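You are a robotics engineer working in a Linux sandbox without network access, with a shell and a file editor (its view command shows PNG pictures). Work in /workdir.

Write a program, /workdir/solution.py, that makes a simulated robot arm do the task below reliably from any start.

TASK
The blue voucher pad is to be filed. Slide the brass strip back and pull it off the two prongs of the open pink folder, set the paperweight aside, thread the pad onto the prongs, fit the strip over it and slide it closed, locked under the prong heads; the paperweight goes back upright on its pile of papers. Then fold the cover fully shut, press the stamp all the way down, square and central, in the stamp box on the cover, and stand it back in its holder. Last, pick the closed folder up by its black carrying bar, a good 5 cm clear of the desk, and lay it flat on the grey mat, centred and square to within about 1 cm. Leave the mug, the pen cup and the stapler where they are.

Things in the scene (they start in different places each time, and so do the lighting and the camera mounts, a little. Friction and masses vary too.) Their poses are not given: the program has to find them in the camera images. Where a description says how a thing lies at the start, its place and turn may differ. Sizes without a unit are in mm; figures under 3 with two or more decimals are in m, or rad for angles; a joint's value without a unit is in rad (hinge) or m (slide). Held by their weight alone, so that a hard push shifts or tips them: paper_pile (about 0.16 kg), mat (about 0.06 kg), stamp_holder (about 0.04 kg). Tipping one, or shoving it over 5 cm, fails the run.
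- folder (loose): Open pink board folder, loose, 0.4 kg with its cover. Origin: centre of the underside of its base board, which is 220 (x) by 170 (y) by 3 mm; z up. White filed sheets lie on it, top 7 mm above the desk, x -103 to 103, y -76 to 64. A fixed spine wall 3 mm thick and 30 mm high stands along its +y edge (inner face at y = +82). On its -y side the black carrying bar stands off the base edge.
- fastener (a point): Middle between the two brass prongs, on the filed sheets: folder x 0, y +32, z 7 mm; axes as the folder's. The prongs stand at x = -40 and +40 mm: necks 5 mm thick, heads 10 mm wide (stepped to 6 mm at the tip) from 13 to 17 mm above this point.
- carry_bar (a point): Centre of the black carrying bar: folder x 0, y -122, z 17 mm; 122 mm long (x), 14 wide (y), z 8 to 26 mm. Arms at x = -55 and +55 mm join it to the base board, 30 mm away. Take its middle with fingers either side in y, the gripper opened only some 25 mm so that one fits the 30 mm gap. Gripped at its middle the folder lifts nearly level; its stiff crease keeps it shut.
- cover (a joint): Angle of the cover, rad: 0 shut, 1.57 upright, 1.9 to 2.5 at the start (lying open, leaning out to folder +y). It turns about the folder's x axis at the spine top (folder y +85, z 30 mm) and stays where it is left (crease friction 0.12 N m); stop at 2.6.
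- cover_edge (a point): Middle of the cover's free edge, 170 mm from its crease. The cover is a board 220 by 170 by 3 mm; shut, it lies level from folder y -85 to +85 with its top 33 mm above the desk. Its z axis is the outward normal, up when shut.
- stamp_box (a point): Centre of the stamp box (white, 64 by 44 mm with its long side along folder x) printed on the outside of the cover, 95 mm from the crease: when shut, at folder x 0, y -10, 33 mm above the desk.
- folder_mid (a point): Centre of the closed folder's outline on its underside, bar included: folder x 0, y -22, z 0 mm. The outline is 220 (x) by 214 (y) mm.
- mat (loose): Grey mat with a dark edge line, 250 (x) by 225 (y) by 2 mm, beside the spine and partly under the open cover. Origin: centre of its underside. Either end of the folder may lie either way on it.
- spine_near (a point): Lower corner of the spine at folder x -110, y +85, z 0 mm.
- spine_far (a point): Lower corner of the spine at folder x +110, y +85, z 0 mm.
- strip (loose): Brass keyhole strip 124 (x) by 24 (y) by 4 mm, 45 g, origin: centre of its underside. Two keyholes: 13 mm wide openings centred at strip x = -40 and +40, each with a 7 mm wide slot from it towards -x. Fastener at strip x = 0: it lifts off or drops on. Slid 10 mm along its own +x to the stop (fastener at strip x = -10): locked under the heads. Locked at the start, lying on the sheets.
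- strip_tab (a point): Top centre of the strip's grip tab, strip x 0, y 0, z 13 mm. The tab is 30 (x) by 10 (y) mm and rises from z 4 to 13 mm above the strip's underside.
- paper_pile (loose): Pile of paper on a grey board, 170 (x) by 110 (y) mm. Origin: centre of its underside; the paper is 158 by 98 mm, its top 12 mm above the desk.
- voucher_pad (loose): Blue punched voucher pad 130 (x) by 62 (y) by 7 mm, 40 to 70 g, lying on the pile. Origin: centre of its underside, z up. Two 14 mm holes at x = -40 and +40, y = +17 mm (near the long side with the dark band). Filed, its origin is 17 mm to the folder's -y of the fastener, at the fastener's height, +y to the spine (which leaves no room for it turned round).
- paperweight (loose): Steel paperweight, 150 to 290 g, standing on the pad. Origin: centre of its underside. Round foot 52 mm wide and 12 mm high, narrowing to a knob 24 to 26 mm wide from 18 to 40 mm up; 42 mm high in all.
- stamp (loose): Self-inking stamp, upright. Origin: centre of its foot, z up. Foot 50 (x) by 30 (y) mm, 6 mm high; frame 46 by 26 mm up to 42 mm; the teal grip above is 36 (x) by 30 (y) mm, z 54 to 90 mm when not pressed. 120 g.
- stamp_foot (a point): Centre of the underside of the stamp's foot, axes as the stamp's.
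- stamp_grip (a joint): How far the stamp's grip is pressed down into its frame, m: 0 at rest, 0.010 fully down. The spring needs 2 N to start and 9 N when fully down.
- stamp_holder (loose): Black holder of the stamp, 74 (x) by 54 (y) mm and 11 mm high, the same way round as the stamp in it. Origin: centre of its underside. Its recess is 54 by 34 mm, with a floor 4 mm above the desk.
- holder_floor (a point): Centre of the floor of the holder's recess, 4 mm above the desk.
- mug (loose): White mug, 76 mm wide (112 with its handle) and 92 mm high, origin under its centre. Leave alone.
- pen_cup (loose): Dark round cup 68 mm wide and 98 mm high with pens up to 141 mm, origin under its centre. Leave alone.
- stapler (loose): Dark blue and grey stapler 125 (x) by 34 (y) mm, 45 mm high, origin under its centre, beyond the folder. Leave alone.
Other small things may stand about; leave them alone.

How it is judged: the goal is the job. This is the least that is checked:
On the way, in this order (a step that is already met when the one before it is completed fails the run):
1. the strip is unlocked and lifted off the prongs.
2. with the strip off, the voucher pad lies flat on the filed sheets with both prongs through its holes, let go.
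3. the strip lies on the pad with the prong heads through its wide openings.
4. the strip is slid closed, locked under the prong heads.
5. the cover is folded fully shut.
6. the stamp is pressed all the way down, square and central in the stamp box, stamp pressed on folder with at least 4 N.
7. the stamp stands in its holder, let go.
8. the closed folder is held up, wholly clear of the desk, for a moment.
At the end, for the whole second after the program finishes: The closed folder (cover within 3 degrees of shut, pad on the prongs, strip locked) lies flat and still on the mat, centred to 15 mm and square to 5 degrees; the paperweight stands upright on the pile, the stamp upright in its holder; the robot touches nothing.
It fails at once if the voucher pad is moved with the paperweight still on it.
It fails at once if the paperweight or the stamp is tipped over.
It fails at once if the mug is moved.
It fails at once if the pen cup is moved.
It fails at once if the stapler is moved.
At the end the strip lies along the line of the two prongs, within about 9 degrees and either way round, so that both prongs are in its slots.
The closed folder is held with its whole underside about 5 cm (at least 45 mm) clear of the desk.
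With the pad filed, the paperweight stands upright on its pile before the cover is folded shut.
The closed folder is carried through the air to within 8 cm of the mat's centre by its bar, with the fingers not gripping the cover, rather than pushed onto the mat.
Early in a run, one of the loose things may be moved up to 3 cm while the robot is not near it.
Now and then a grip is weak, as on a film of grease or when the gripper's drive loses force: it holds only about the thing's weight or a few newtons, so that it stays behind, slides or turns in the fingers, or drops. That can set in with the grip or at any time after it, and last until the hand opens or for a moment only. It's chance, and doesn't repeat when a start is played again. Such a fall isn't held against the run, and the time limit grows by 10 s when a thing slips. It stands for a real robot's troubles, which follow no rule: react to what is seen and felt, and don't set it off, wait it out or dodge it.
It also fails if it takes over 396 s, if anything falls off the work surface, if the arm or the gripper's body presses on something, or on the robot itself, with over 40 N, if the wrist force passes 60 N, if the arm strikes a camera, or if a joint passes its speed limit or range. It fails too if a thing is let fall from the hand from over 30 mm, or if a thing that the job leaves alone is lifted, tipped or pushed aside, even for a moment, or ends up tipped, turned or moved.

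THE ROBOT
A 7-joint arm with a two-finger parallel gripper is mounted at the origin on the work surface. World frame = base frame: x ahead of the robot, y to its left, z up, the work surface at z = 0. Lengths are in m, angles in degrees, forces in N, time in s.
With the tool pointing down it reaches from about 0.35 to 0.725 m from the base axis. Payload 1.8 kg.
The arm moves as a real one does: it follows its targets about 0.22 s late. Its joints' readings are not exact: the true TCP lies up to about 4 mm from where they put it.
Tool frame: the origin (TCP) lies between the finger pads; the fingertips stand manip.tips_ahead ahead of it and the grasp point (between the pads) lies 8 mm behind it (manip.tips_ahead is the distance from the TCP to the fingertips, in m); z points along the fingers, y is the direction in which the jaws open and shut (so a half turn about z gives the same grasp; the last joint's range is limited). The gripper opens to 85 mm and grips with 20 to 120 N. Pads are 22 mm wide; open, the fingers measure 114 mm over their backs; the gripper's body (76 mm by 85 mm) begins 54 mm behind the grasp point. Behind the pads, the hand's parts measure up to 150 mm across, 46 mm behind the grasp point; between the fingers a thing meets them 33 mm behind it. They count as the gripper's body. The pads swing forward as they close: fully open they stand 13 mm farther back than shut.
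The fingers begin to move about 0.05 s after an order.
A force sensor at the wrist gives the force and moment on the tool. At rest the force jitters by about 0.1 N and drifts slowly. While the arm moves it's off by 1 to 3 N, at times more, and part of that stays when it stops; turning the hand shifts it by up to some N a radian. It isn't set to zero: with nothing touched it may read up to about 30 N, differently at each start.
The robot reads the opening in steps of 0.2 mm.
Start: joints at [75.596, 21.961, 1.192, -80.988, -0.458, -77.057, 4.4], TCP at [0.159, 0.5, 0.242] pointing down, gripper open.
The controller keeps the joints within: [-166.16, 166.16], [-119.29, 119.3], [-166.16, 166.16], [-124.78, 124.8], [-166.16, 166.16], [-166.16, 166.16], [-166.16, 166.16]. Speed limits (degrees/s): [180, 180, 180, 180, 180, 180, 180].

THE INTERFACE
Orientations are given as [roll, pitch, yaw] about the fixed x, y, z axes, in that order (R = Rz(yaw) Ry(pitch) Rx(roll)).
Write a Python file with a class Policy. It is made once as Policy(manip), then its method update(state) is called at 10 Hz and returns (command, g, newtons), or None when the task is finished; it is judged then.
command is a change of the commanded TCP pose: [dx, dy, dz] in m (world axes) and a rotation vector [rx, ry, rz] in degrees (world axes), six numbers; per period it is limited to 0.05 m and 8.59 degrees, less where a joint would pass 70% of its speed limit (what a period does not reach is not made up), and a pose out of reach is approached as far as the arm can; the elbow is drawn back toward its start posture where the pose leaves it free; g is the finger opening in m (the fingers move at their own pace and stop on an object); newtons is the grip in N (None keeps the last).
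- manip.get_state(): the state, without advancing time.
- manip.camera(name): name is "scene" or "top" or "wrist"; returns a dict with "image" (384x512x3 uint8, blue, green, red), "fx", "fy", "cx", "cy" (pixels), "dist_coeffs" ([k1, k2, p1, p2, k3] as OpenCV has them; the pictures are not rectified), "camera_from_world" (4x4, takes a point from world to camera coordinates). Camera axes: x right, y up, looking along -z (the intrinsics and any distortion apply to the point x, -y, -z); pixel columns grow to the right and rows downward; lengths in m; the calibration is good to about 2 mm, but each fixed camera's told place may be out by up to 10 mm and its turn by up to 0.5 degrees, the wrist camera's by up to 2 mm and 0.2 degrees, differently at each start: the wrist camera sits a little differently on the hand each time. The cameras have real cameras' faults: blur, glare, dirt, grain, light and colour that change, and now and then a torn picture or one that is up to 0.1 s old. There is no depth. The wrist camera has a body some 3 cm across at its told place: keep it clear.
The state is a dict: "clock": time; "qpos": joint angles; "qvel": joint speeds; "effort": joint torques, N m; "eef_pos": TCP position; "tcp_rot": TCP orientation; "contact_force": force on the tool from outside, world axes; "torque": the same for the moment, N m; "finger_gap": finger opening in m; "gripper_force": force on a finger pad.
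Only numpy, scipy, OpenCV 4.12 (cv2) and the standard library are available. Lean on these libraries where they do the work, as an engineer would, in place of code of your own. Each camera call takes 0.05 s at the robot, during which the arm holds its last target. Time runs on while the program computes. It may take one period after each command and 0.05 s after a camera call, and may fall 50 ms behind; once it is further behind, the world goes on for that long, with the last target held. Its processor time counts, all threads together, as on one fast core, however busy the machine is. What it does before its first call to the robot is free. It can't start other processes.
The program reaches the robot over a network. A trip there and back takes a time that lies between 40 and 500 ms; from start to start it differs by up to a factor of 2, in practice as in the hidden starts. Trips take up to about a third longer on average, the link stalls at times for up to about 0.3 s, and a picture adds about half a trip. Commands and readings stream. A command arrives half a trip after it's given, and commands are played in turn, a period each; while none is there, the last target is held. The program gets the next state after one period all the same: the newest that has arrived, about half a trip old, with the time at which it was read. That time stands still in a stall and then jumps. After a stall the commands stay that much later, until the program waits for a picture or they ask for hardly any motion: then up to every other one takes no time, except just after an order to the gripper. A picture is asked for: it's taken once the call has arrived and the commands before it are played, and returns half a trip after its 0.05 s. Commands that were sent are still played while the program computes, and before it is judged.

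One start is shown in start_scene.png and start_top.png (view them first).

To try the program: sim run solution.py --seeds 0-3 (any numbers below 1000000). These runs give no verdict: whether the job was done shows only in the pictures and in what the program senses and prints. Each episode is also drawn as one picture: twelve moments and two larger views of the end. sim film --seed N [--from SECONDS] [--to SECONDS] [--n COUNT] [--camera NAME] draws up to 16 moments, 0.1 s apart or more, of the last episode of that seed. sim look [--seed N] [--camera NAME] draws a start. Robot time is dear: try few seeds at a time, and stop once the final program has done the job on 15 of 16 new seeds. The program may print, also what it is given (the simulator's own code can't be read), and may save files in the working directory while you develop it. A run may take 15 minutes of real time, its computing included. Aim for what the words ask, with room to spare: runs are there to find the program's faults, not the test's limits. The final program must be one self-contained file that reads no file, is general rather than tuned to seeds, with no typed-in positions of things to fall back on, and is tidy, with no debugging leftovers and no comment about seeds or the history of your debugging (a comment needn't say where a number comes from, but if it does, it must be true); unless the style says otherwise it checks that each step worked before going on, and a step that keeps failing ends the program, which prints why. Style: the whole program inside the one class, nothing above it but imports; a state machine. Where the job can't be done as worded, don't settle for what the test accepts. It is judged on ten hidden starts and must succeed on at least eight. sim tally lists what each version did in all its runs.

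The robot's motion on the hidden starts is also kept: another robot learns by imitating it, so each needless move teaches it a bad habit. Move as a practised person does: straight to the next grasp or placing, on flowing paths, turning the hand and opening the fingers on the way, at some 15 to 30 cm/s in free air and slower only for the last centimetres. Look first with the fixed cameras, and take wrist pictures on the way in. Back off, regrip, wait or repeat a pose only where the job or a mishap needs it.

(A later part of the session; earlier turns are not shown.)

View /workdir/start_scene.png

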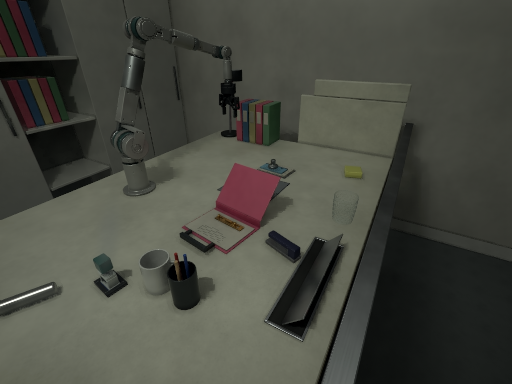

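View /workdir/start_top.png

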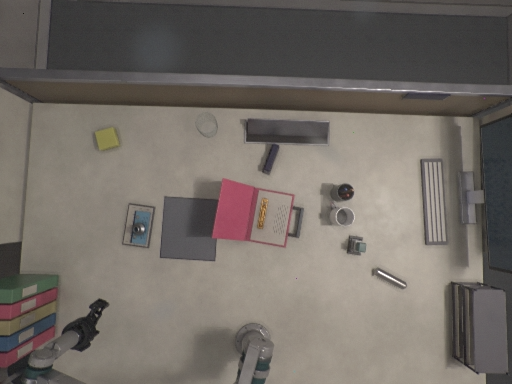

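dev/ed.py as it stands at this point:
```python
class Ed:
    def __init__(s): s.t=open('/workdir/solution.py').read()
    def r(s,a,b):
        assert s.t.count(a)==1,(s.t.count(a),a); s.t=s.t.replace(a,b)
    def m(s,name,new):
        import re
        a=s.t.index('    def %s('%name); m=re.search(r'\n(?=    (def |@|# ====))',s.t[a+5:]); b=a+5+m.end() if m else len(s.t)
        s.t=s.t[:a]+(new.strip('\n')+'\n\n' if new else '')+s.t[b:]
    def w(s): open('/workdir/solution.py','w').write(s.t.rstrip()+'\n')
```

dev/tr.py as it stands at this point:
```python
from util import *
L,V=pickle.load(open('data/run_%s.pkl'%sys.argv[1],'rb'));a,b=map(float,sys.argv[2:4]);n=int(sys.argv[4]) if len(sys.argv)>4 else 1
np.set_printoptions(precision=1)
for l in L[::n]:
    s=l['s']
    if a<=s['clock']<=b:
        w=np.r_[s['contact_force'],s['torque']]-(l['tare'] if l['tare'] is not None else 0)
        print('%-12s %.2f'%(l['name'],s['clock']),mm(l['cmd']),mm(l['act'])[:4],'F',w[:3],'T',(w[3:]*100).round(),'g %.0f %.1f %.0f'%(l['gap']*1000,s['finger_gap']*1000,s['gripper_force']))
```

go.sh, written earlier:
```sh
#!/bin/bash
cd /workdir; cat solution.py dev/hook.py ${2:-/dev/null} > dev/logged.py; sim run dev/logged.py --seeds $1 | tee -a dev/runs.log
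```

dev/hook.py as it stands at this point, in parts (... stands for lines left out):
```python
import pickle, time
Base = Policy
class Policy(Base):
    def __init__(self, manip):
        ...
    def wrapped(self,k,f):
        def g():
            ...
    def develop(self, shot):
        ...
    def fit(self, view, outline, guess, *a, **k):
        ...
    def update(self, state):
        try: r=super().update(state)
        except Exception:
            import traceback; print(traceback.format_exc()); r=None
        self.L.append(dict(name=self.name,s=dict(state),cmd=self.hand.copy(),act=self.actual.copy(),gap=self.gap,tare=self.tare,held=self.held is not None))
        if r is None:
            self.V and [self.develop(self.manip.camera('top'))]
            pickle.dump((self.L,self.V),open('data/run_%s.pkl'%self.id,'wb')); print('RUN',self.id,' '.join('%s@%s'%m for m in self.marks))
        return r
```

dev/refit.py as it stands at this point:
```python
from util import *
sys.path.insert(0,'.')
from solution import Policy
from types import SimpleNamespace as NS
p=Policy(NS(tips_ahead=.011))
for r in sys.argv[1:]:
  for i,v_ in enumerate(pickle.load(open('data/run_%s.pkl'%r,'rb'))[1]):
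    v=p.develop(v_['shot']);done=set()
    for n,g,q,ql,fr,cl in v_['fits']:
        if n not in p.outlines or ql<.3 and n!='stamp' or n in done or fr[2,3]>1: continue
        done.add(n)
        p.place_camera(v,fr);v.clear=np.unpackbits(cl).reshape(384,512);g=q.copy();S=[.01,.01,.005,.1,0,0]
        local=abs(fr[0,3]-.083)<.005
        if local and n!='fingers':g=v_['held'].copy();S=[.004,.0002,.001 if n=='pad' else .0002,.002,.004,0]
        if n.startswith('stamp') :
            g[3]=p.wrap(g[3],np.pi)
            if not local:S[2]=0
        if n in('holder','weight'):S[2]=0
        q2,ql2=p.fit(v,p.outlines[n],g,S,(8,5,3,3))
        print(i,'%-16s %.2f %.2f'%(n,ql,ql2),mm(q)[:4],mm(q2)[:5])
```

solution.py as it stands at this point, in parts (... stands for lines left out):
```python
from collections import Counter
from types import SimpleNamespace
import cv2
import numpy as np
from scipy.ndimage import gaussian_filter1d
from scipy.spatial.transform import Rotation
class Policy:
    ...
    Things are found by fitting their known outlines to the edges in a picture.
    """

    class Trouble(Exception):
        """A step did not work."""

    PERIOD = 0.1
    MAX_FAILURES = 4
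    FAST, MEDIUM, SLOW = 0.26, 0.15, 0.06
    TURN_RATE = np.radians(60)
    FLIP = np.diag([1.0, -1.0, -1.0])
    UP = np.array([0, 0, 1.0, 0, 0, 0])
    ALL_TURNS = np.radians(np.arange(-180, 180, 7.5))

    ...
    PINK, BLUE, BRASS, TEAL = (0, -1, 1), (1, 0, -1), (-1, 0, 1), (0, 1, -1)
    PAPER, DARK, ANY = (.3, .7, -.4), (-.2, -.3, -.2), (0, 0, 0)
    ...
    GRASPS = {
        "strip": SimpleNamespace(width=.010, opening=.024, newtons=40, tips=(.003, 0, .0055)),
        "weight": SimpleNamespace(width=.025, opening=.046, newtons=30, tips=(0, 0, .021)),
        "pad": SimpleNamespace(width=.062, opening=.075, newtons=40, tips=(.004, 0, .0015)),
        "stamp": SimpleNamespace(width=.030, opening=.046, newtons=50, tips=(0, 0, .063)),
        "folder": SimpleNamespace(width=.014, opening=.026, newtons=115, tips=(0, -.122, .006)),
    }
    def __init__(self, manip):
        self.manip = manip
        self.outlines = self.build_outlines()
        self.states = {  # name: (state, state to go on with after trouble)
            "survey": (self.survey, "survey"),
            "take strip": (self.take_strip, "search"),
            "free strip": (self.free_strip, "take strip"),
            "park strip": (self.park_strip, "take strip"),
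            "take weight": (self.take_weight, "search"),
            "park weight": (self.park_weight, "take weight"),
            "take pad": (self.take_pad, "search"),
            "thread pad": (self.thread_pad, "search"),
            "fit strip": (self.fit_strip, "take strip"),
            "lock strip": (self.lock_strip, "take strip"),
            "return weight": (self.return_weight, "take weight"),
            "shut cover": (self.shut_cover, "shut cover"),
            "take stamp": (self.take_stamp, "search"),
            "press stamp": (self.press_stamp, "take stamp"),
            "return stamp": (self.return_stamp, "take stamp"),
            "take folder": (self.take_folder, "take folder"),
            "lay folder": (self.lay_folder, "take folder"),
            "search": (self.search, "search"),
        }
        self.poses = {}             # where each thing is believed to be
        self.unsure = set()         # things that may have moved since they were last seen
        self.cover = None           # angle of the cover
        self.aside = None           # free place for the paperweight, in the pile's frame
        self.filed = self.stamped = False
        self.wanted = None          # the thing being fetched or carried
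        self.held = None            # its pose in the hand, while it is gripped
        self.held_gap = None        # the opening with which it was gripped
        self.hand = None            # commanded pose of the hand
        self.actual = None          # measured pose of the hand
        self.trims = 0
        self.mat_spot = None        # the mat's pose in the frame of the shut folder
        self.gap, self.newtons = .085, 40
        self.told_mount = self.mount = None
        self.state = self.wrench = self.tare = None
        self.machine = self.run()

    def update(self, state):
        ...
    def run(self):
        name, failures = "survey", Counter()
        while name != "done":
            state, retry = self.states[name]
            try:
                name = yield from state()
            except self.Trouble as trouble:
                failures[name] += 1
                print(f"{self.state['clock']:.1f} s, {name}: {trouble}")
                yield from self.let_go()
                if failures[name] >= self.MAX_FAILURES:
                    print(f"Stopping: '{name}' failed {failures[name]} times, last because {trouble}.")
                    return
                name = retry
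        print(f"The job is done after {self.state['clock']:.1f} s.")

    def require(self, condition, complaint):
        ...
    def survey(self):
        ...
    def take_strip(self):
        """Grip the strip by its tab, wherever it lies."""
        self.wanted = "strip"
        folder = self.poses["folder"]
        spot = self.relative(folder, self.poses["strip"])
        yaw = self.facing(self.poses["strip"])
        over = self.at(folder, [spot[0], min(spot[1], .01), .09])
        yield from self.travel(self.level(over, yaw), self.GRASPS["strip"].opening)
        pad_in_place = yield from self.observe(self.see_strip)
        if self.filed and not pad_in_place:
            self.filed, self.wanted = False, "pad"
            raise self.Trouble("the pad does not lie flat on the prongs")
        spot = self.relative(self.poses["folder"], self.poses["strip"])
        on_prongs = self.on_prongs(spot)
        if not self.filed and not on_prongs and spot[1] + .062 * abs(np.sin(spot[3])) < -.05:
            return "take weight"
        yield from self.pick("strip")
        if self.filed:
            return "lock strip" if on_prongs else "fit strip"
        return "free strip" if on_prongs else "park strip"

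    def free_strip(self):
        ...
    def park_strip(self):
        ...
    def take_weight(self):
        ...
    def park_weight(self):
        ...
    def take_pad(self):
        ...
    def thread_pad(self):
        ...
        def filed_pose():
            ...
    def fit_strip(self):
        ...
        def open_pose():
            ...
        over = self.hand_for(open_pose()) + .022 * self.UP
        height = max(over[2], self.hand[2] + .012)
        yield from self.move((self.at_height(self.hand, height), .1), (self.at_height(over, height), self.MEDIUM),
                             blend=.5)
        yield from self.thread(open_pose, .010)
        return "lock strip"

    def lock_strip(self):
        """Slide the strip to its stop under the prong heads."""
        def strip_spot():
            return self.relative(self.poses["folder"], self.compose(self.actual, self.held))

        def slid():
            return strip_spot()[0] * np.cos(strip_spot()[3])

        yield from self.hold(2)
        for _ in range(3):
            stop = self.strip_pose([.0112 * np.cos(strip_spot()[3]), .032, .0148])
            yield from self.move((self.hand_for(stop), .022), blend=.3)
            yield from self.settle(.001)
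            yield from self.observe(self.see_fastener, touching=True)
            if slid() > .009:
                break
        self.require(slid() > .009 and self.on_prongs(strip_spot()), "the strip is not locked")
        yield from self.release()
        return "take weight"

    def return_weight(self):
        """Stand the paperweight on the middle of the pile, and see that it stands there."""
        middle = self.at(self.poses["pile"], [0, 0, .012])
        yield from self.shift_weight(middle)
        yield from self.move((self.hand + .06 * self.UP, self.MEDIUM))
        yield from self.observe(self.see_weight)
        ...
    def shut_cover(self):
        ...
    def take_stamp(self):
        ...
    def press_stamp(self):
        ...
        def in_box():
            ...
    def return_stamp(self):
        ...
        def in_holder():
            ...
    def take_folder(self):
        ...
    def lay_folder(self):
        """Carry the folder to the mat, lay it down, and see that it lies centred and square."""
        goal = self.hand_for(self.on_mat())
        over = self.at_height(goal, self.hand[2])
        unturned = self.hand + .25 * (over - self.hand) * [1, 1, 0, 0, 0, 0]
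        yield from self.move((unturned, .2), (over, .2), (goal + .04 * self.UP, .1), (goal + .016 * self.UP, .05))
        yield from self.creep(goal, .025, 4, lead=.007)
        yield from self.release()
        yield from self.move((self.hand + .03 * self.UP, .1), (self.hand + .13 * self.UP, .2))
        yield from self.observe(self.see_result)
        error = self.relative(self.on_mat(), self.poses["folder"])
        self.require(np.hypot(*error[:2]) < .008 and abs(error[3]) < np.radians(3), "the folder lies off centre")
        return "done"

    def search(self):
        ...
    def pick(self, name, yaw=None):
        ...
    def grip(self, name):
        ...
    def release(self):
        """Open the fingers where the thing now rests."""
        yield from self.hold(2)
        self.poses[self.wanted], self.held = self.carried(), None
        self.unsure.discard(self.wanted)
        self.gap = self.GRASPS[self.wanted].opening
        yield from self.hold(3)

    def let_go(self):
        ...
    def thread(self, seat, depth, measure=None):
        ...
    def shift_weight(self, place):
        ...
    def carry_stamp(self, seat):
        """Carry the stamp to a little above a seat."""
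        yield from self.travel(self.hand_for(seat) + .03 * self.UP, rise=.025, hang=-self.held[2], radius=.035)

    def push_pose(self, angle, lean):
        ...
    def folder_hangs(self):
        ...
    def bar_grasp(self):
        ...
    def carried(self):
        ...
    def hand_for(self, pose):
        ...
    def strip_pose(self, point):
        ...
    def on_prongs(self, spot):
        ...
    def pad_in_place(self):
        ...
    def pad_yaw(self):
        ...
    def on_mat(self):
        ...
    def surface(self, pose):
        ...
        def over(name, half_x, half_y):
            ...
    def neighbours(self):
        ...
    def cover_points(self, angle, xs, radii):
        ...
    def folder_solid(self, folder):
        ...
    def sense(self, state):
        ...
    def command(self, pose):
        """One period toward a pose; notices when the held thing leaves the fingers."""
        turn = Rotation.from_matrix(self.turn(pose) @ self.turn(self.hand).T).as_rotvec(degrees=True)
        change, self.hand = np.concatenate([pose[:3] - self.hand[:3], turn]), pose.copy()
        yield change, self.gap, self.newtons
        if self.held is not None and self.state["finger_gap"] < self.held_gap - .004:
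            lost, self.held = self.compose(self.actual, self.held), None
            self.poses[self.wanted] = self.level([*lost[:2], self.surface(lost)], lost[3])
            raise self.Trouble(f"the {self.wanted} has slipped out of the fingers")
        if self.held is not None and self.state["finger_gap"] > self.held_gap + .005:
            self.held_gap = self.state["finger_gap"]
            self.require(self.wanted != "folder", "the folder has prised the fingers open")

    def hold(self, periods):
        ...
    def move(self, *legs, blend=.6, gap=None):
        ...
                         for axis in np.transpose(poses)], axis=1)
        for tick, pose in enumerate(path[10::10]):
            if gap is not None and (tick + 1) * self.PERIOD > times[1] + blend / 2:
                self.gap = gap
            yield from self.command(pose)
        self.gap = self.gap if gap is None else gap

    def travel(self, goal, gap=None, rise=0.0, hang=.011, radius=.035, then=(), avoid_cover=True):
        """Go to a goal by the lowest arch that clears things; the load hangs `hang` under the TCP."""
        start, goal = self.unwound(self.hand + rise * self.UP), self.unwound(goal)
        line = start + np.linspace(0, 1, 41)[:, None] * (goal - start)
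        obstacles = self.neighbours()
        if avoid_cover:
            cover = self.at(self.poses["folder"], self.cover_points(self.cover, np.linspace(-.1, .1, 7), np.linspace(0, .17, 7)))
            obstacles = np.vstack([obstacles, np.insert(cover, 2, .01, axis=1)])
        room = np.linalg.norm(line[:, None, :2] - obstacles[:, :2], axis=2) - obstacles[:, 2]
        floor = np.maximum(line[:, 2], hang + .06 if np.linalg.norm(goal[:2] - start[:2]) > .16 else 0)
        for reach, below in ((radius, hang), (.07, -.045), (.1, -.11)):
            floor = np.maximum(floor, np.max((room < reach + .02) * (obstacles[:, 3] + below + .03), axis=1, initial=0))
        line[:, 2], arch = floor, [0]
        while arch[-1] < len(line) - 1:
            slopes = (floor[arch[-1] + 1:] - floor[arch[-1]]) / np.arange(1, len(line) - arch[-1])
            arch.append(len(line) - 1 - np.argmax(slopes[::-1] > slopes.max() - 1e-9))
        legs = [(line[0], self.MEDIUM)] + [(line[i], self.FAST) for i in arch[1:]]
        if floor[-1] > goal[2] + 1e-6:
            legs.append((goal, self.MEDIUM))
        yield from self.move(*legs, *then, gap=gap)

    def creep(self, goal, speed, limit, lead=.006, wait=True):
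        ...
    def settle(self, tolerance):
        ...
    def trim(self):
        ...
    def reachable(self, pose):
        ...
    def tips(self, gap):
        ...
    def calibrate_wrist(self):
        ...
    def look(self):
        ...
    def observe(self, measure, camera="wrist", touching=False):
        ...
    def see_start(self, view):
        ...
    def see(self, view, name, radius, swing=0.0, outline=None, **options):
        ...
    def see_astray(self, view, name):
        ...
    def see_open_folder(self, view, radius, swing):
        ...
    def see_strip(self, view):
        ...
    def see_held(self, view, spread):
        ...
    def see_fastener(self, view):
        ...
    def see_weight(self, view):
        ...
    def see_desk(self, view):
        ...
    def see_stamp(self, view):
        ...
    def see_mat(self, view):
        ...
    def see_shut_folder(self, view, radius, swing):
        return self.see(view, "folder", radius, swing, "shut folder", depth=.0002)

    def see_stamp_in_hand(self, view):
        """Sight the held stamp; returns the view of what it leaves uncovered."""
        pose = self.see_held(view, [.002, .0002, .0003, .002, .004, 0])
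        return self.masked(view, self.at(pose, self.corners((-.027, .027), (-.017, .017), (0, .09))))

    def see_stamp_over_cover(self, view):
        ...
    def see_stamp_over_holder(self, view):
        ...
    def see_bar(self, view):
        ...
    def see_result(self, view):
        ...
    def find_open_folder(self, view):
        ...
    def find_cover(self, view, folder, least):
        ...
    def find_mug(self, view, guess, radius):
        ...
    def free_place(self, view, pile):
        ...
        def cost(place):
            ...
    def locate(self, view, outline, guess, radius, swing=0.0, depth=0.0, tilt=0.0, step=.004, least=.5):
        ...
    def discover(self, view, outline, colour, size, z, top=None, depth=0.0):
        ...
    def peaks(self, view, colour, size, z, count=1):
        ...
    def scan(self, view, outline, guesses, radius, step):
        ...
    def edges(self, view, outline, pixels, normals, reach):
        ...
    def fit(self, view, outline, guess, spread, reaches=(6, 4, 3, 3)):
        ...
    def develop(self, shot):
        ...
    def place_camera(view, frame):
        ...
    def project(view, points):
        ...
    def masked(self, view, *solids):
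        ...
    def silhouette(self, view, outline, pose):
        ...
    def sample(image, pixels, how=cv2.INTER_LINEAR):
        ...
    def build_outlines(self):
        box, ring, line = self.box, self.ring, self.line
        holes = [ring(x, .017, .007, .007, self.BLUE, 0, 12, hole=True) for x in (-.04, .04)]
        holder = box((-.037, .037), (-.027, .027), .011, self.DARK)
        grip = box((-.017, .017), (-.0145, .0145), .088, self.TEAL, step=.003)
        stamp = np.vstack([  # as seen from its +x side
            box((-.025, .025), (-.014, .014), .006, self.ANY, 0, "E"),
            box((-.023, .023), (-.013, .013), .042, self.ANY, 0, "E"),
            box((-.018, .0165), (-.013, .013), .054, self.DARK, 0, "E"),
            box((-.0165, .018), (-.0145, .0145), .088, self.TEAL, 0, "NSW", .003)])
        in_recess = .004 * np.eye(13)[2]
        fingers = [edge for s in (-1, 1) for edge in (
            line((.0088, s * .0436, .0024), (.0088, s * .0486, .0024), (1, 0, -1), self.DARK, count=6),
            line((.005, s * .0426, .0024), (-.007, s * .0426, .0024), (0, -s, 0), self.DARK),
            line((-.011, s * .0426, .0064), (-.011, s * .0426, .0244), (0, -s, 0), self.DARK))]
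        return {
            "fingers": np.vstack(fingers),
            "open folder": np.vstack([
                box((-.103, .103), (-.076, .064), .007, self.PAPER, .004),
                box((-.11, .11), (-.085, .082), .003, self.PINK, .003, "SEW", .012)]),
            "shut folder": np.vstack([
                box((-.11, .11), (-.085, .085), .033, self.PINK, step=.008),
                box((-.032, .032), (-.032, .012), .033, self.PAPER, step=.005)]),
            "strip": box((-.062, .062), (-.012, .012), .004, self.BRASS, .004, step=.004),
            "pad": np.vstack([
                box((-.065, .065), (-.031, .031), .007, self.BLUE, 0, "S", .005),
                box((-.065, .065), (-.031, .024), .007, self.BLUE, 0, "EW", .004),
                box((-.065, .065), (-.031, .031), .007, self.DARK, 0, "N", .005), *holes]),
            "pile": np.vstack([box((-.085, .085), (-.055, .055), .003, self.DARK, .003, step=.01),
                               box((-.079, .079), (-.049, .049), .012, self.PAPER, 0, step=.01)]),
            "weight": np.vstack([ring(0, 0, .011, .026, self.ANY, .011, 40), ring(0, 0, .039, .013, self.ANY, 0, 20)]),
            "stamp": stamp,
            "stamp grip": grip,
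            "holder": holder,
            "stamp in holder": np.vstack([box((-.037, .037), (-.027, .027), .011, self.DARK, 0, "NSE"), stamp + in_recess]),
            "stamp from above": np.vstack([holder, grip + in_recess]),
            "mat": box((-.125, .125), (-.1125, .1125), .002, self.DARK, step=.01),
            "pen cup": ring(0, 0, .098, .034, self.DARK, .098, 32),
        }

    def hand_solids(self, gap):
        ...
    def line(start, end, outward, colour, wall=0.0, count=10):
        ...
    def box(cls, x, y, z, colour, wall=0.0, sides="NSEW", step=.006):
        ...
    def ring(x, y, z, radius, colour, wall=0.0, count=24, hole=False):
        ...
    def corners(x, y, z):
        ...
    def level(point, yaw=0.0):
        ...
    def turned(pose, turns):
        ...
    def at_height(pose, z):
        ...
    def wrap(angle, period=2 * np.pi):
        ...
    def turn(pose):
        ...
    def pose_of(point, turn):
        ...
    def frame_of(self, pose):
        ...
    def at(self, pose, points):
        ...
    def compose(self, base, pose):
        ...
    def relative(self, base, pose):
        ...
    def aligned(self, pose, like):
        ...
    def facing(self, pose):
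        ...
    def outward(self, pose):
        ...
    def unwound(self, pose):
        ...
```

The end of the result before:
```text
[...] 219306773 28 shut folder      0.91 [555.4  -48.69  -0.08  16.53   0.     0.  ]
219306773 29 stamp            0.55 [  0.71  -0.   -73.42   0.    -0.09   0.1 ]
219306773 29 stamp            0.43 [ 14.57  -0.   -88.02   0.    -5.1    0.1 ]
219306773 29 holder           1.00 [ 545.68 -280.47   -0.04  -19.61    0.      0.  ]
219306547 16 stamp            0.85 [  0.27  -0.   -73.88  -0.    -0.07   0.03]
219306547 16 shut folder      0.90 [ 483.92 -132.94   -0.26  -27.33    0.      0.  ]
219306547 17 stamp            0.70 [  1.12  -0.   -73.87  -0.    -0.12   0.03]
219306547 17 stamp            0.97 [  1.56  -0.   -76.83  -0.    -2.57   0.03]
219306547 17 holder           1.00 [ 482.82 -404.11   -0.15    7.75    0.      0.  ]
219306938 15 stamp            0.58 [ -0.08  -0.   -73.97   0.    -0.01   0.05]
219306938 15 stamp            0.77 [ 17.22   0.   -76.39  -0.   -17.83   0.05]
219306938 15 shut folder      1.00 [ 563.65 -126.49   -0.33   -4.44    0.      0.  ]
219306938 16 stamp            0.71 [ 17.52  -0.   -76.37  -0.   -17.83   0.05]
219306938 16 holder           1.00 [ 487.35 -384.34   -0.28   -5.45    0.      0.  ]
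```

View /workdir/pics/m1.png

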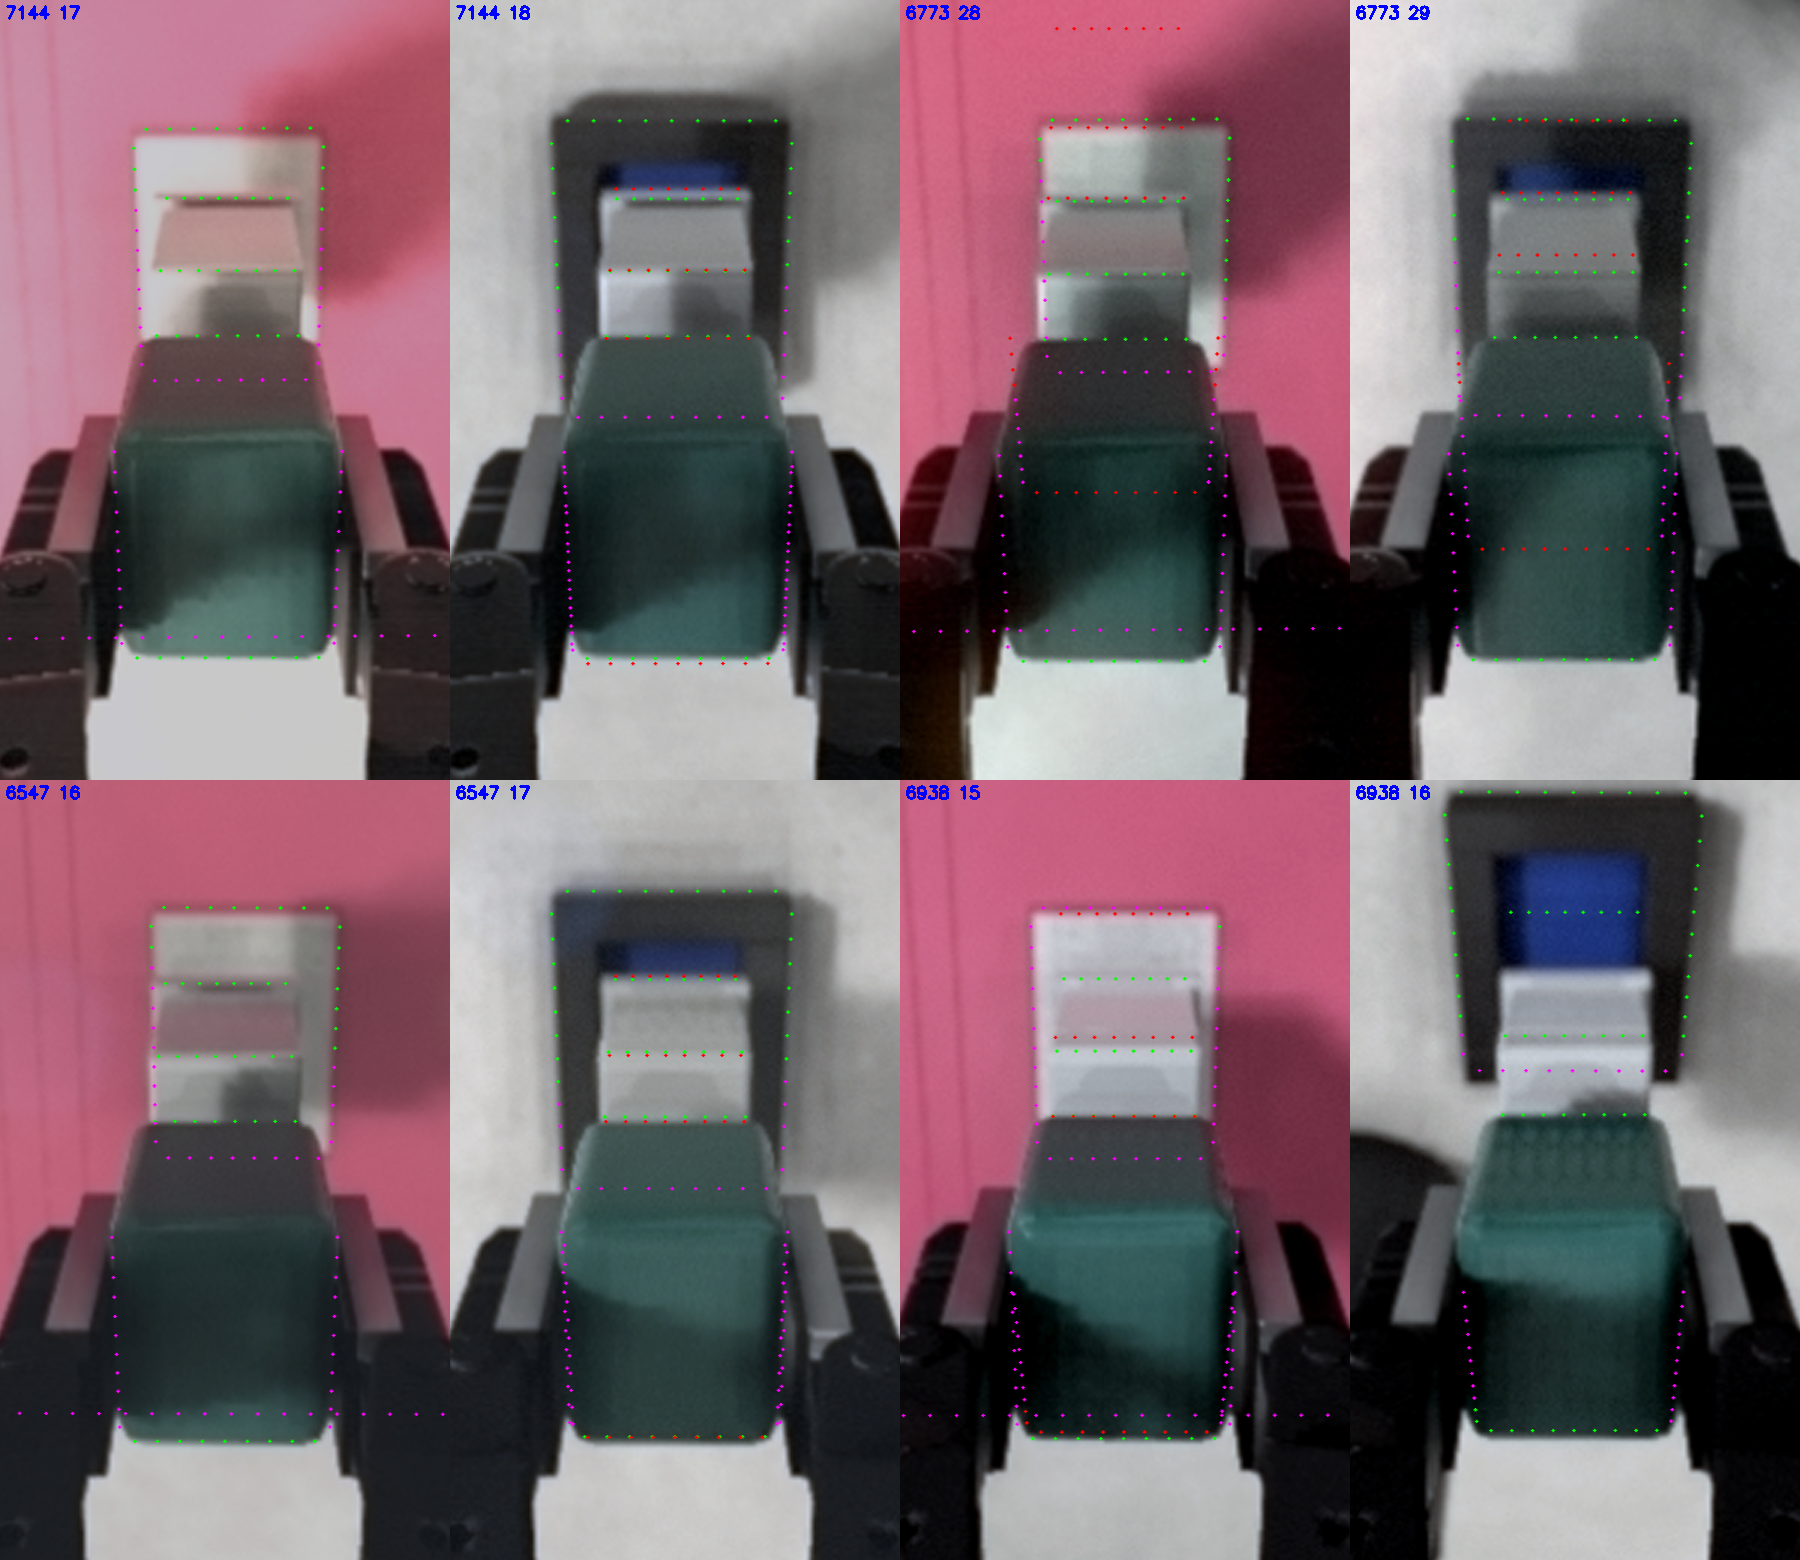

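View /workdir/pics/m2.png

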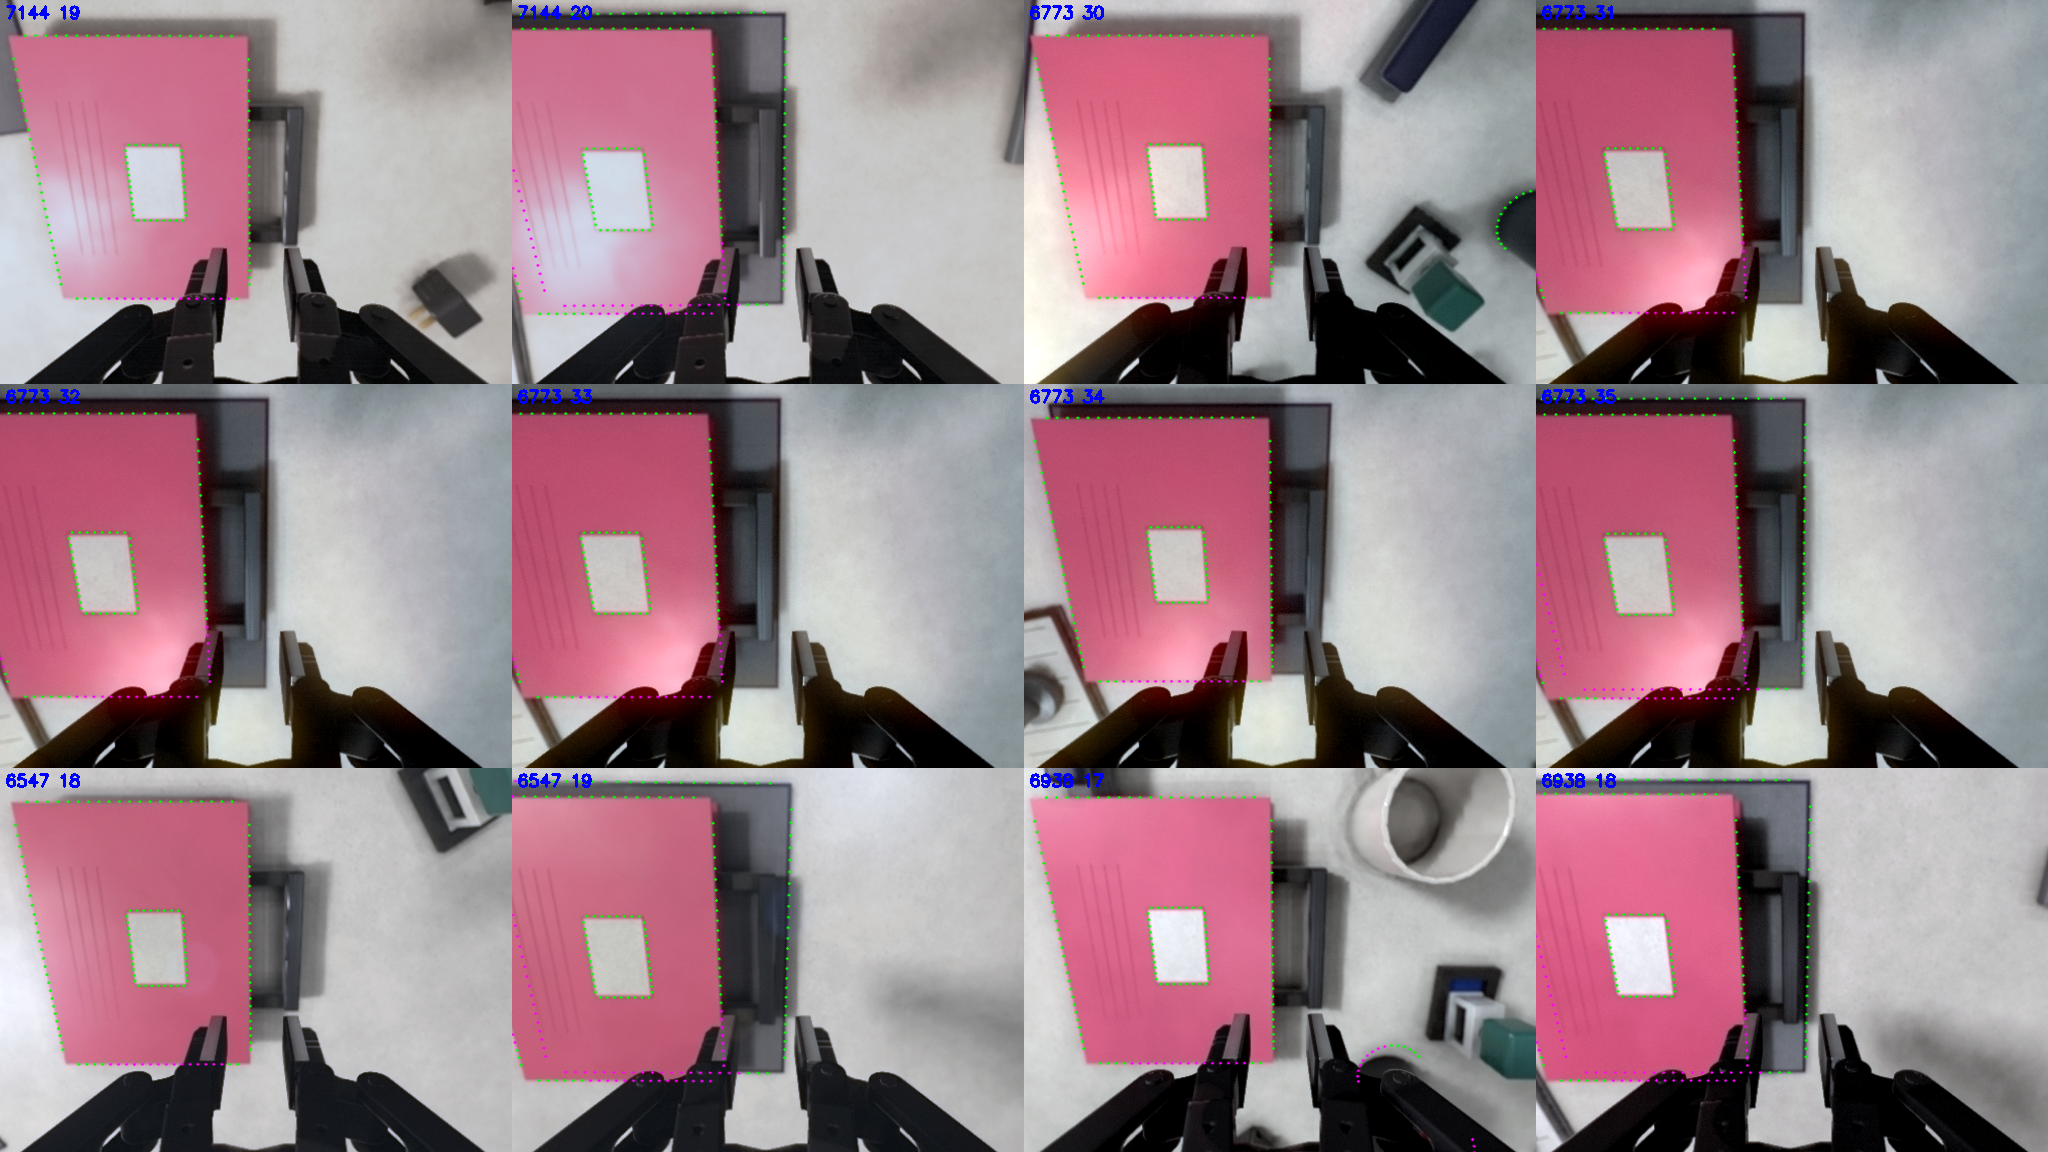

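```bash
cd /workdir; cat > dev/e3.py <<'E'
from ed import Ed
e=Ed()
e.r("MAX_FAILURES = 4","MAX_FAILURES = 5")
e.m('see_held','''
    def see_held(self, view, spread, slips=()):
        """Update the held thing's pose in the hand; `slips` are other poses to try if it has moved."""
        outline, local = self.outlines[self.wanted], SimpleNamespace(**vars(view))
        self.place_camera(local, self.mount)
        held, quality = self.fit(local, outline, self.held, spread)
        if quality < .6:
            guess = self.scan(local, outline, [self.held, *slips], (.002 if self.wanted == "stamp" else .012, 0), .001)[0]
            slipped = self.fit(local, outline, guess, spread)
            if slipped[1] > max(quality + .2, .6):
                held, quality = slipped
                print(f"{self.state['clock']:.1f} s: the {self.wanted} has shifted in the fingers")
        self.require(quality > .42, f"the {self.wanted} is not where it should be in the fingers")
        self.held = held
        return self.compose(view.hand, held)
''')
e.r('''pose = self.see_held(view, [.002, .0002, .0003, .002, .004, 0])''','''slides = [self.held + slide * self.UP for slide in np.arange(-.024, .016, .001)]
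        pose = self.see_held(view, [.0015, 0, .0008, 0, 0, 0], slides)''')
e.r('''.006, self.ANY, 0, "E"),''','''.006, self.ANY, .006, "E"),''')
e.r('''            box((-.0165, .018), (-.0145, .0145), .088, self.TEAL, 0, "NSW", .003)])''','''            box((-.0165, .018), (-.0145, .0145), .088, np.add(self.TEAL, self.DARK) / 2, 0, "NSW", .002)])''')
e.r('''box((-.018, .0165), (-.013, .013), .054, self.DARK, 0, "E"),''','''box((-.018, .0165), (-.013, .013), .054, self.DARK, 0, "E", .002),''')
e.r("box((-.11, .11), (-.085, .085), .033, self.PINK, step=.008)","box((-.11, .11), (-.085, .085), .033, self.PINK, .003, step=.008)")
e.r("box((-.032, .032), (-.032, .012), .033","box((-.031, .031), (-.031, .011), .033")
e.r('"shut folder", depth=.0002)','"shut folder", depth=.0002, least=.4)')
e.r('''        yield from self.move((self.hand + .03 * self.UP, .1), (self.hand + .13 * self.UP, .2))
''','''        clear = self.level(self.at(self.poses["folder"], [0, -.09, .15]), self.hand[3])
        yield from self.move((self.hand + .04 * self.UP, .1), (clear, .2))
''')
e.m('lock_strip','''
    def lock_strip(self):
        """Ease the strip off the pad and slide it to its stop under the prong heads."""
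        def strip_spot():
            return self.relative(self.poses["folder"], self.compose(self.actual, self.held))

        def locked():
            return strip_spot()[0] * np.cos(strip_spot()[3]) > .0093 and self.on_prongs(strip_spot())

        yield from self.hold(3)
        for beyond in (.0018, .004, .006):
            stop = self.hand_for(self.strip_pose([(.01 + beyond) * np.cos(strip_spot()[3]), .032, .0153]))
            yield from self.move((self.at_height(self.hand, stop[2]), .005), (stop, .02), blend=.3)
            yield from self.hold(2)
            yield from self.observe(self.see_fastener, touching=True)
            if locked():
                break
        self.require(locked(), "the strip is not locked")
        yield from self.release()
        return "take weight"
''')
e.r("self.poses[self.wanted], self.held = self.carried(), None","self.poses[self.wanted], self.held = self.carried(), None")
e.r('''            "thread pad": (self.thread_pad, "search"),''','''            "thread pad": (self.thread_pad, "take pad"),''')
e.r('''                name = retry
''','''                name, self.fell = "search" if self.fell else retry, False
''')
e.r('''        self.wanted = None          # the''','''        self.fell = False           # whether a thing has just fallen from high up
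        self.wanted = None          # the''')
e.r('''            self.poses[self.wanted] = self.level([*lost[:2], self.surface(lost)], lost[3])
''','''            self.poses[self.wanted] = self.level([*lost[:2], self.surface(lost)], lost[3])
            self.fell = lost[2] > .075 and self.wanted != "folder"
''')
e.r("def travel(self, goal, gap=None, rise=0.0, hang=.011, radius=.035, then=(), avoid_cover=True):","def travel(self, goal, gap=None, rise=0.0, hang=.011, radius=.035, speed=FAST, then=(), avoid_cover=True):")
e.r("[(line[i], self.FAST) for","[(line[i], speed) for")
e.r("hang=-self.held[2], radius=.035)","hang=-self.held[2], speed=.2)")
e.w()
E
python3 dev/e3.py; sed -i "s/S=\[.004,.0002,.001 if n=='pad' else .0002,.002,.004,0\]/S=[.004,.0002,.001 if n=='pad' else .0002,.002,.004,0] if n!='stamp' else [.0015,0,.0008,0,0,0]/" dev/refit.py; python3 dev/refit.py 219307144 219306773 219306547 219306938 | grep -E "stamp|shut"
cat >> dev/hook.py <<'E'
E
python3 - <<'E'
s=open('/workdir/dev/hook.py').read()
s=s.replace("            pickle.dump(","""            w=[];prev=False
            for l in self.L:
                k=l['held'] and l['s']['gripper_force']<12
                if k and not prev: w.append([l['name'],round(l['s']['clock'],1),0,round(l['s']['gripper_force'],1)])
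                if k: w[-1][2]+=1; w[-1][3]=round(max(0,l['s']['gripper_force']),1) if w[-1][2]<4 else w[-1][3]
                prev=k
            print('WEAK',w)
            pickle.dump(""")
open('/workdir/dev/hook.py','w').write(s)
E
for r in 219307144 219306938; do python3 dev/tr.py $r 0 200 | grep "lock strip" | awk 'NR%3==0' | head -14; done
```

```text
15 stamp in holder  0.86 0.84 [ 621.24 -238.22   -0.06   -3.31] [ 621.29 -238.53   -0.06   -2.58    0.  ]
17 stamp            0.88 0.74 [  1.18  -0.   -73.92  -0.  ] [  0.88   0.   -74.23   0.    -0.03]
17 shut folder      0.89 1.00 [487.53  77.06   0.01  -8.27] [487.27  77.04   0.93  -8.11   0.  ]
18 stamp            0.64 0.86 [  1.03  -0.   -73.91  -0.  ] [  1.21  -0.   -73.87  -0.    -0.1 ]
19 shut folder      0.79 0.97 [486.92  77.18   0.12  -8.47] [486.83  77.18   1.19  -8.58   0.  ]
20 shut folder      0.52 0.78 [667.29 288.68   2.03  -1.2 ] [667.22 288.74   3.44  -1.43   0.  ]
26 stamp in holder  0.94 0.96 [ 545.99 -280.72   -0.04  -19.12] [ 545.72 -280.65   -0.04  -18.94    0.  ]
28 stamp            0.61 0.77 [  0.32  -0.   -73.49   0.  ] [  0.19   0.   -73.7    0.    -0.02]
28 shut folder      0.91 1.00 [555.4  -48.69  -0.08  16.53] [555.39 -48.76  -0.04  16.52   0.  ]
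29 stamp            0.55 0.74 [  0.71  -0.   -73.42   0.  ] [  0.56  -0.   -73.39   0.    -0.04]
30 shut folder      0.87 1.00 [555.53 -48.68   0.03  16.5 ] [555.47 -48.75   0.97  16.37   0.  ]
31 shut folder      0.48 0.75 [598.66 217.9    1.95  -2.03] [598.44 217.34   4.71  -2.27   0.  ]
32 shut folder      0.49 0.87 [598.7  217.87   1.96  -2.12] [598.65 218.03   3.19  -2.28   0.  ]
33 shut folder      0.48 0.80 [598.57 217.87   1.96  -1.98] [598.38 217.63   4.12  -2.22   0.  ]
34 shut folder      0.78 0.98 [598.54 217.62   2.05  -1.97] [598.53 217.68   2.54  -2.05   0.  ]
35 shut folder      0.51 0.80 [598.22 218.52   1.95  -2.21] [598.12 218.37   3.83  -2.44   0.  ]
14 stamp in holder  0.92 0.88 [ 482.2  -405.62   -0.15    7.67] [ 482.05 -405.77   -0.15    7.76    0.  ]
16 stamp            0.85 0.93 [  0.27  -0.   -73.88  -0.  ] [  0.15   0.   -73.52   0.    -0.01]
16 shut folder      0.90 1.00 [ 483.92 -132.94   -0.26  -27.33] [ 483.91 -132.95   -0.53  -27.34    0.  ]
17 stamp            0.70 0.81 [  1.12  -0.   -73.87  -0.  ] [  0.23  -0.   -73.57  -0.    -0.07]
18 shut folder      0.87 1.00 [ 485.12 -133.42   -0.33  -27.39] [ 485.21 -133.26   -0.59  -27.38    0.  ]
19 shut folder      0.67 0.99 [484.71 282.37   1.69  -0.46] [484.74 283.11   1.3   -0.4    0.  ]
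13 stamp in holder  0.91 0.90 [ 486.19 -385.3    -0.28   -5.25] [ 485.93 -385.39   -0.28   -4.99    0.  ]
15 stamp            0.58 0.98 [ -0.08  -0.   -73.97   0.  ] [  0.06   0.   -73.59   0.     0.01]
15 shut folder      1.00 1.00 [ 563.65 -126.49   -0.33   -4.44] [ 563.67 -126.47   -0.49   -4.44    0.  ]
16 stamp            0.71 0.81 [ 17.52  -0.   -76.37  -0.  ] [ 18.11   0.   -74.46  -0.   -17.83]
17 shut folder      0.87 1.00 [ 565.52 -126.7    -0.16   -4.32] [ 565.48 -126.83    0.5    -4.38    0.  ]
18 shut folder      0.65 0.91 [662.24 253.56   1.78  -2.89] [662.12 253.69   3.32  -2.96   0.  ]
lock strip   49.61 [495.4 109.1  31.3  -8.6  -0.1  -0. ] [495.  109.6  31.5  -8.5] F [ 0.3 -0.1  0.5] T [ 1.  2. -0.] g 0 8.3 42
lock strip   49.91 [500.7 108.3  31.5  -8.6  -0.1  -0. ] [495.1 109.6  31.4  -8.5] F [0.  0.1 1.6] T [ 4.  7. -2.] g 0 8.3 42
lock strip   50.21 [506.2 107.5  31.7  -8.6  -0.1  -0. ] [495.1 109.5  31.4  -8.6] F [-2.1  1.  10.1] T [21. 42. -0.] g 0 8.3 43
lock strip   50.52 [506.4 107.5  31.7  -8.6  -0.1  -0. ] [500.5 107.5  31.4  -8.8] F [-2.1  0.5  7.6] T [10. 37. -2.] g 0 8.3 43
lock strip   50.73 [506.4 107.5  31.7  -8.6  -0.1  -0. ] [503.4 106.8  31.4  -8.8] F [-2.   0.1  8.2] T [ 7. 35. -2.] g 0 8.3 43
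lock strip   51.09 [506.4 107.5  31.7  -8.6  -0.1  -0. ] [504.1 106.6  31.4  -8.8] F [-1.9 -0.   7.6] T [ 6. 36. -1.] g 0 8.3 43
lock strip   51.39 [506.4 107.5  31.7  -8.6  -0.1  -0. ] [504.1 106.6  31.4  -8.8] F [-2.1  0.2  8. ] T [ 6. 37. -2.] g 0 8.3 43
lock strip   51.70 [506.4 107.5  31.7  -8.6  -0.1  -0. ] [504.2 106.6  31.4  -8.8] F [-1.9  0.   8. ] T [ 6. 35. -1.] g 0 8.3 43
lock strip   52.41 [506.8 107.3  31.6  -8.6  -0.1  -0. ] [504.2 106.6  31.4  -8.8] F [-2. -0.  8.] T [ 5. 36. -1.] g 0 8.3 43
lock strip   52.68 [506.8 107.3  31.6  -8.6  -0.1  -0. ] [504.2 106.6  31.4  -8.8] F [-2.  -0.2  7.8] T [ 6. 37. -2.] g 0 8.3 43
lock strip   53.00 [506.8 107.3  31.6  -8.6  -0.1  -0. ] [504.6 106.5  31.4  -8.8] F [-2.   0.1  8.5] T [ 6. 39. -1.] g 0 8.3 43
lock strip   53.27 [506.8 107.3  31.6  -8.6  -0.1  -0. ] [504.6 106.5  31.4  -8.8] F [-2.   0.1  8.6] T [ 6. 39. -1.] g 0 8.3 43
lock strip   53.60 [506.8 107.3  31.6  -8.6  -0.1  -0. ] [504.6 106.5  31.4  -8.8] F [-1.9  0.2  8.5] T [ 8. 40. -1.] g 0 8.3 43
lock strip   53.92 [506.8 107.3  31.6  -8.6  -0.1  -0. ] [504.6 106.5  31.4  -8.8] F [-2.1 -0.   8.4] T [ 6. 41. -2.] g 0 8.3 43
lock strip   40.04 [568.8 -94.4  31.5  -4.4  -0.2  -0.1] [568.6 -94.6  32.2  -4.4] F [-0.6  0.1  1.3] T [2. 6. 1.] g 0 8.3 41
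lock strip   40.36 [574.2 -94.8  31.7  -4.4  -0.2  -0.1] [568.7 -94.6  32.1  -4.4] F [-1.   0.1  2.3] T [ 2. 11. -0.] g 0 8.3 42
lock strip   40.67 [579.7 -95.2  31.9  -4.4  -0.2  -0.1] [568.8 -94.6  32.   -4.4] F [-2.1  0.9  9.7] T [17. 33.  0.] g 0 8.3 42
lock strip   40.96 [579.9 -95.2  31.9  -4.4  -0.2  -0.1] [573.1 -95.8  32.1  -4.6] F [-1.4  0.6  8.2] T [ 7. 30. -1.] g 0 8.3 42
lock strip   41.27 [579.9 -95.2  31.9  -4.4  -0.2  -0.1] [577.1 -96.4  32.1  -4.7] F [-1.6  0.1  7.4] T [ 5. 28. -1.] g 0 8.3 42
lock strip   41.58 [579.9 -95.2  31.9  -4.4  -0.2  -0.1] [577.5 -96.5  32.1  -4.7] F [-1.2  0.6  7.3] T [ 4. 28.  0.] g 0 8.3 42
lock strip   41.88 [579.9 -95.2  31.9  -4.4  -0.2  -0.1] [577.6 -96.5  32.1  -4.7] F [-1.4  0.3  7.1] T [ 5. 27.  0.] g 0 8.3 42
lock strip   42.17 [579.9 -95.2  31.9  -4.4  -0.2  -0.1] [577.6 -96.5  32.1  -4.7] F [-1.6  0.3  7.2] T [ 4. 27. -0.] g 0 8.3 42
lock strip   42.83 [580.4 -95.3  31.9  -4.4  -0.2  -0.1] [577.6 -96.5  32.1  -4.7] F [-1.5  0.4  7.3] T [ 5. 26.  0.] g 0 8.3 42
lock strip   43.11 [580.4 -95.3  31.9  -4.4  -0.2  -0.1] [577.6 -96.5  32.1  -4.7] F [-1.4  0.2  6.9] T [ 5. 28. -0.] g 0 8.3 42
lock strip   43.46 [580.4 -95.3  31.9  -4.4  -0.2  -0.1] [578.  -96.6  32.1  -4.7] F [-1.6  0.4  7.5] T [ 4. 28.  1.] g 0 8.3 42
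lock strip   43.74 [580.4 -95.3  31.9  -4.4  -0.2  -0.1] [578.1 -96.6  32.1  -4.7] F [-1.6  0.5  7.7] T [ 4. 29.  0.] g 0 8.3 42
lock strip   44.06 [580.4 -95.3  31.9  -4.4  -0.2  -0.1] [578.1 -96.6  32.1  -4.7] F [-1.6  0.5  7.7] T [ 4. 27.  1.] g 0 8.3 42
lock strip   44.35 [580.4 -95.3  31.9  -4.4  -0.2  -0.1] [578.1 -96.6  32.1  -4.7] F [-1.7  0.7  7.5] T [ 4. 27.  1.] g 0 8.3 42
```

```bash
cd /workdir; time dev/go.sh 4-7
```

```text
seed 4: ran (68.66 s, 0.72 s of it while the program computed)
  peaks (forces smoothed over 0.04 s; joint_speed as a share of its limit): {'wrist_N': 6.22, 'joint_speed': 0.21}
  printed:
    50.3 s, return weight: the weight has slipped out of the fingers
    59.9 s, shut cover: the stamp from above is not to be seen
    61.8 s, shut cover: the stamp from above is not to be seen
    61.8 s, shut cover: the stamp from above is not to be seen
    61.8 s, shut cover: the stamp from above is not to be seen
    61.8 s, shut cover: the stamp from above is not to be seen
    Stopping: 'shut cover' failed 5 times, last because the stamp from above is not to be seen.
    WEAK [['free strip', 7.7, 38, 5.0]]
    RUN 219919956 survey@0.0 take strip@0.9 free strip@7.6 park strip@10.1 take weight@12.2 park weight@18.8 take pad@21.6 thread pad@24.5 take strip@32.1 fit strip@36.0 lock strip@40.4 take weight@43.2 return weight@49.2 take weight@51.3 return weight@55.4 shut cover@59.9 shut cover@61.8 shut cover@61.8 shut cover@61.8 shut cover@61.8
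seed 5: ran (93.67 s, 0.21 s of it while the program computed)
  peaks (forces smoothed over 0.04 s; joint_speed as a share of its limit): {'wrist_N': 33.22, 'joint_speed': 0.26}
  printed:
    The job is done after 92.0 s.
    WEAK [['thread pad', 24.3, 68, 10.4]]
    RUN 219920455 survey@0.0 take strip@0.9 free strip@7.3 park strip@9.7 take weight@11.8 park weight@18.2 take pad@21.1 thread pad@24.1 take strip@31.8 fit strip@36.0 lock strip@40.1 take weight@42.9 return weight@49.3 shut cover@53.8 take stamp@60.3 press stamp@65.7 return stamp@71.5 take folder@77.5 lay folder@84.5
seed 6: ran (104.56 s, 0.39 s of it while the program computed)
  peaks (forces smoothed over 0.04 s; joint_speed as a share of its limit): {'wrist_N': 17.19, 'joint_speed': 0.21}
  printed:
    45.8 s, lock strip: the strip is not locked
    The job is done after 102.9 s.
    WEAK []
    RUN 219920428 survey@0.0 take strip@0.8 free strip@7.8 park strip@10.3 take weight@12.4 park weight@18.9 take pad@21.8 thread pad@24.6 take strip@32.2 fit strip@36.4 lock strip@40.5 take strip@47.7 lock strip@51.7 take weight@54.3 return weight@60.7 shut cover@65.3 take stamp@71.8 press stamp@76.9 return stamp@82.6 take folder@88.0 lay folder@95.1
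seed 7: ran (103.31 s, 0.34 s of it while the program computed)
  peaks (forces smoothed over 0.04 s; joint_speed as a share of its limit): {'wrist_N': 17.75, 'joint_speed': 0.3}
  printed:
    37.5 s, fit strip: the strip has slipped out of the fingers
    The job is done after 101.5 s.
    WEAK [['fit strip', 36.6, 9, 1.3]]
    RUN 219920588 survey@0.0 take strip@1.0 free strip@7.6 park strip@10.1 take weight@12.2 park weight@19.0 take pad@21.8 thread pad@24.7 take strip@32.5 fit strip@36.5 take strip@38.5 fit strip@42.4 lock strip@46.7 take weight@49.6 return weight@56.2 shut cover@60.9 take stamp@68.2 press stamp@73.8 return stamp@79.8 take folder@86.2 lay folder@93.4
seed 4 drawn, picture: /workdir/pics/film_32_4.png
seed 5 drawn, picture: /workdir/pics/film_32_5.png
seed 6 drawn, picture: /workdir/pics/film_32_6.png
seed 7 drawn, picture: /workdir/pics/film_32_7.png
4 run

real	6m19.254s
user	0m0.068s
sys	0m0.035s
```

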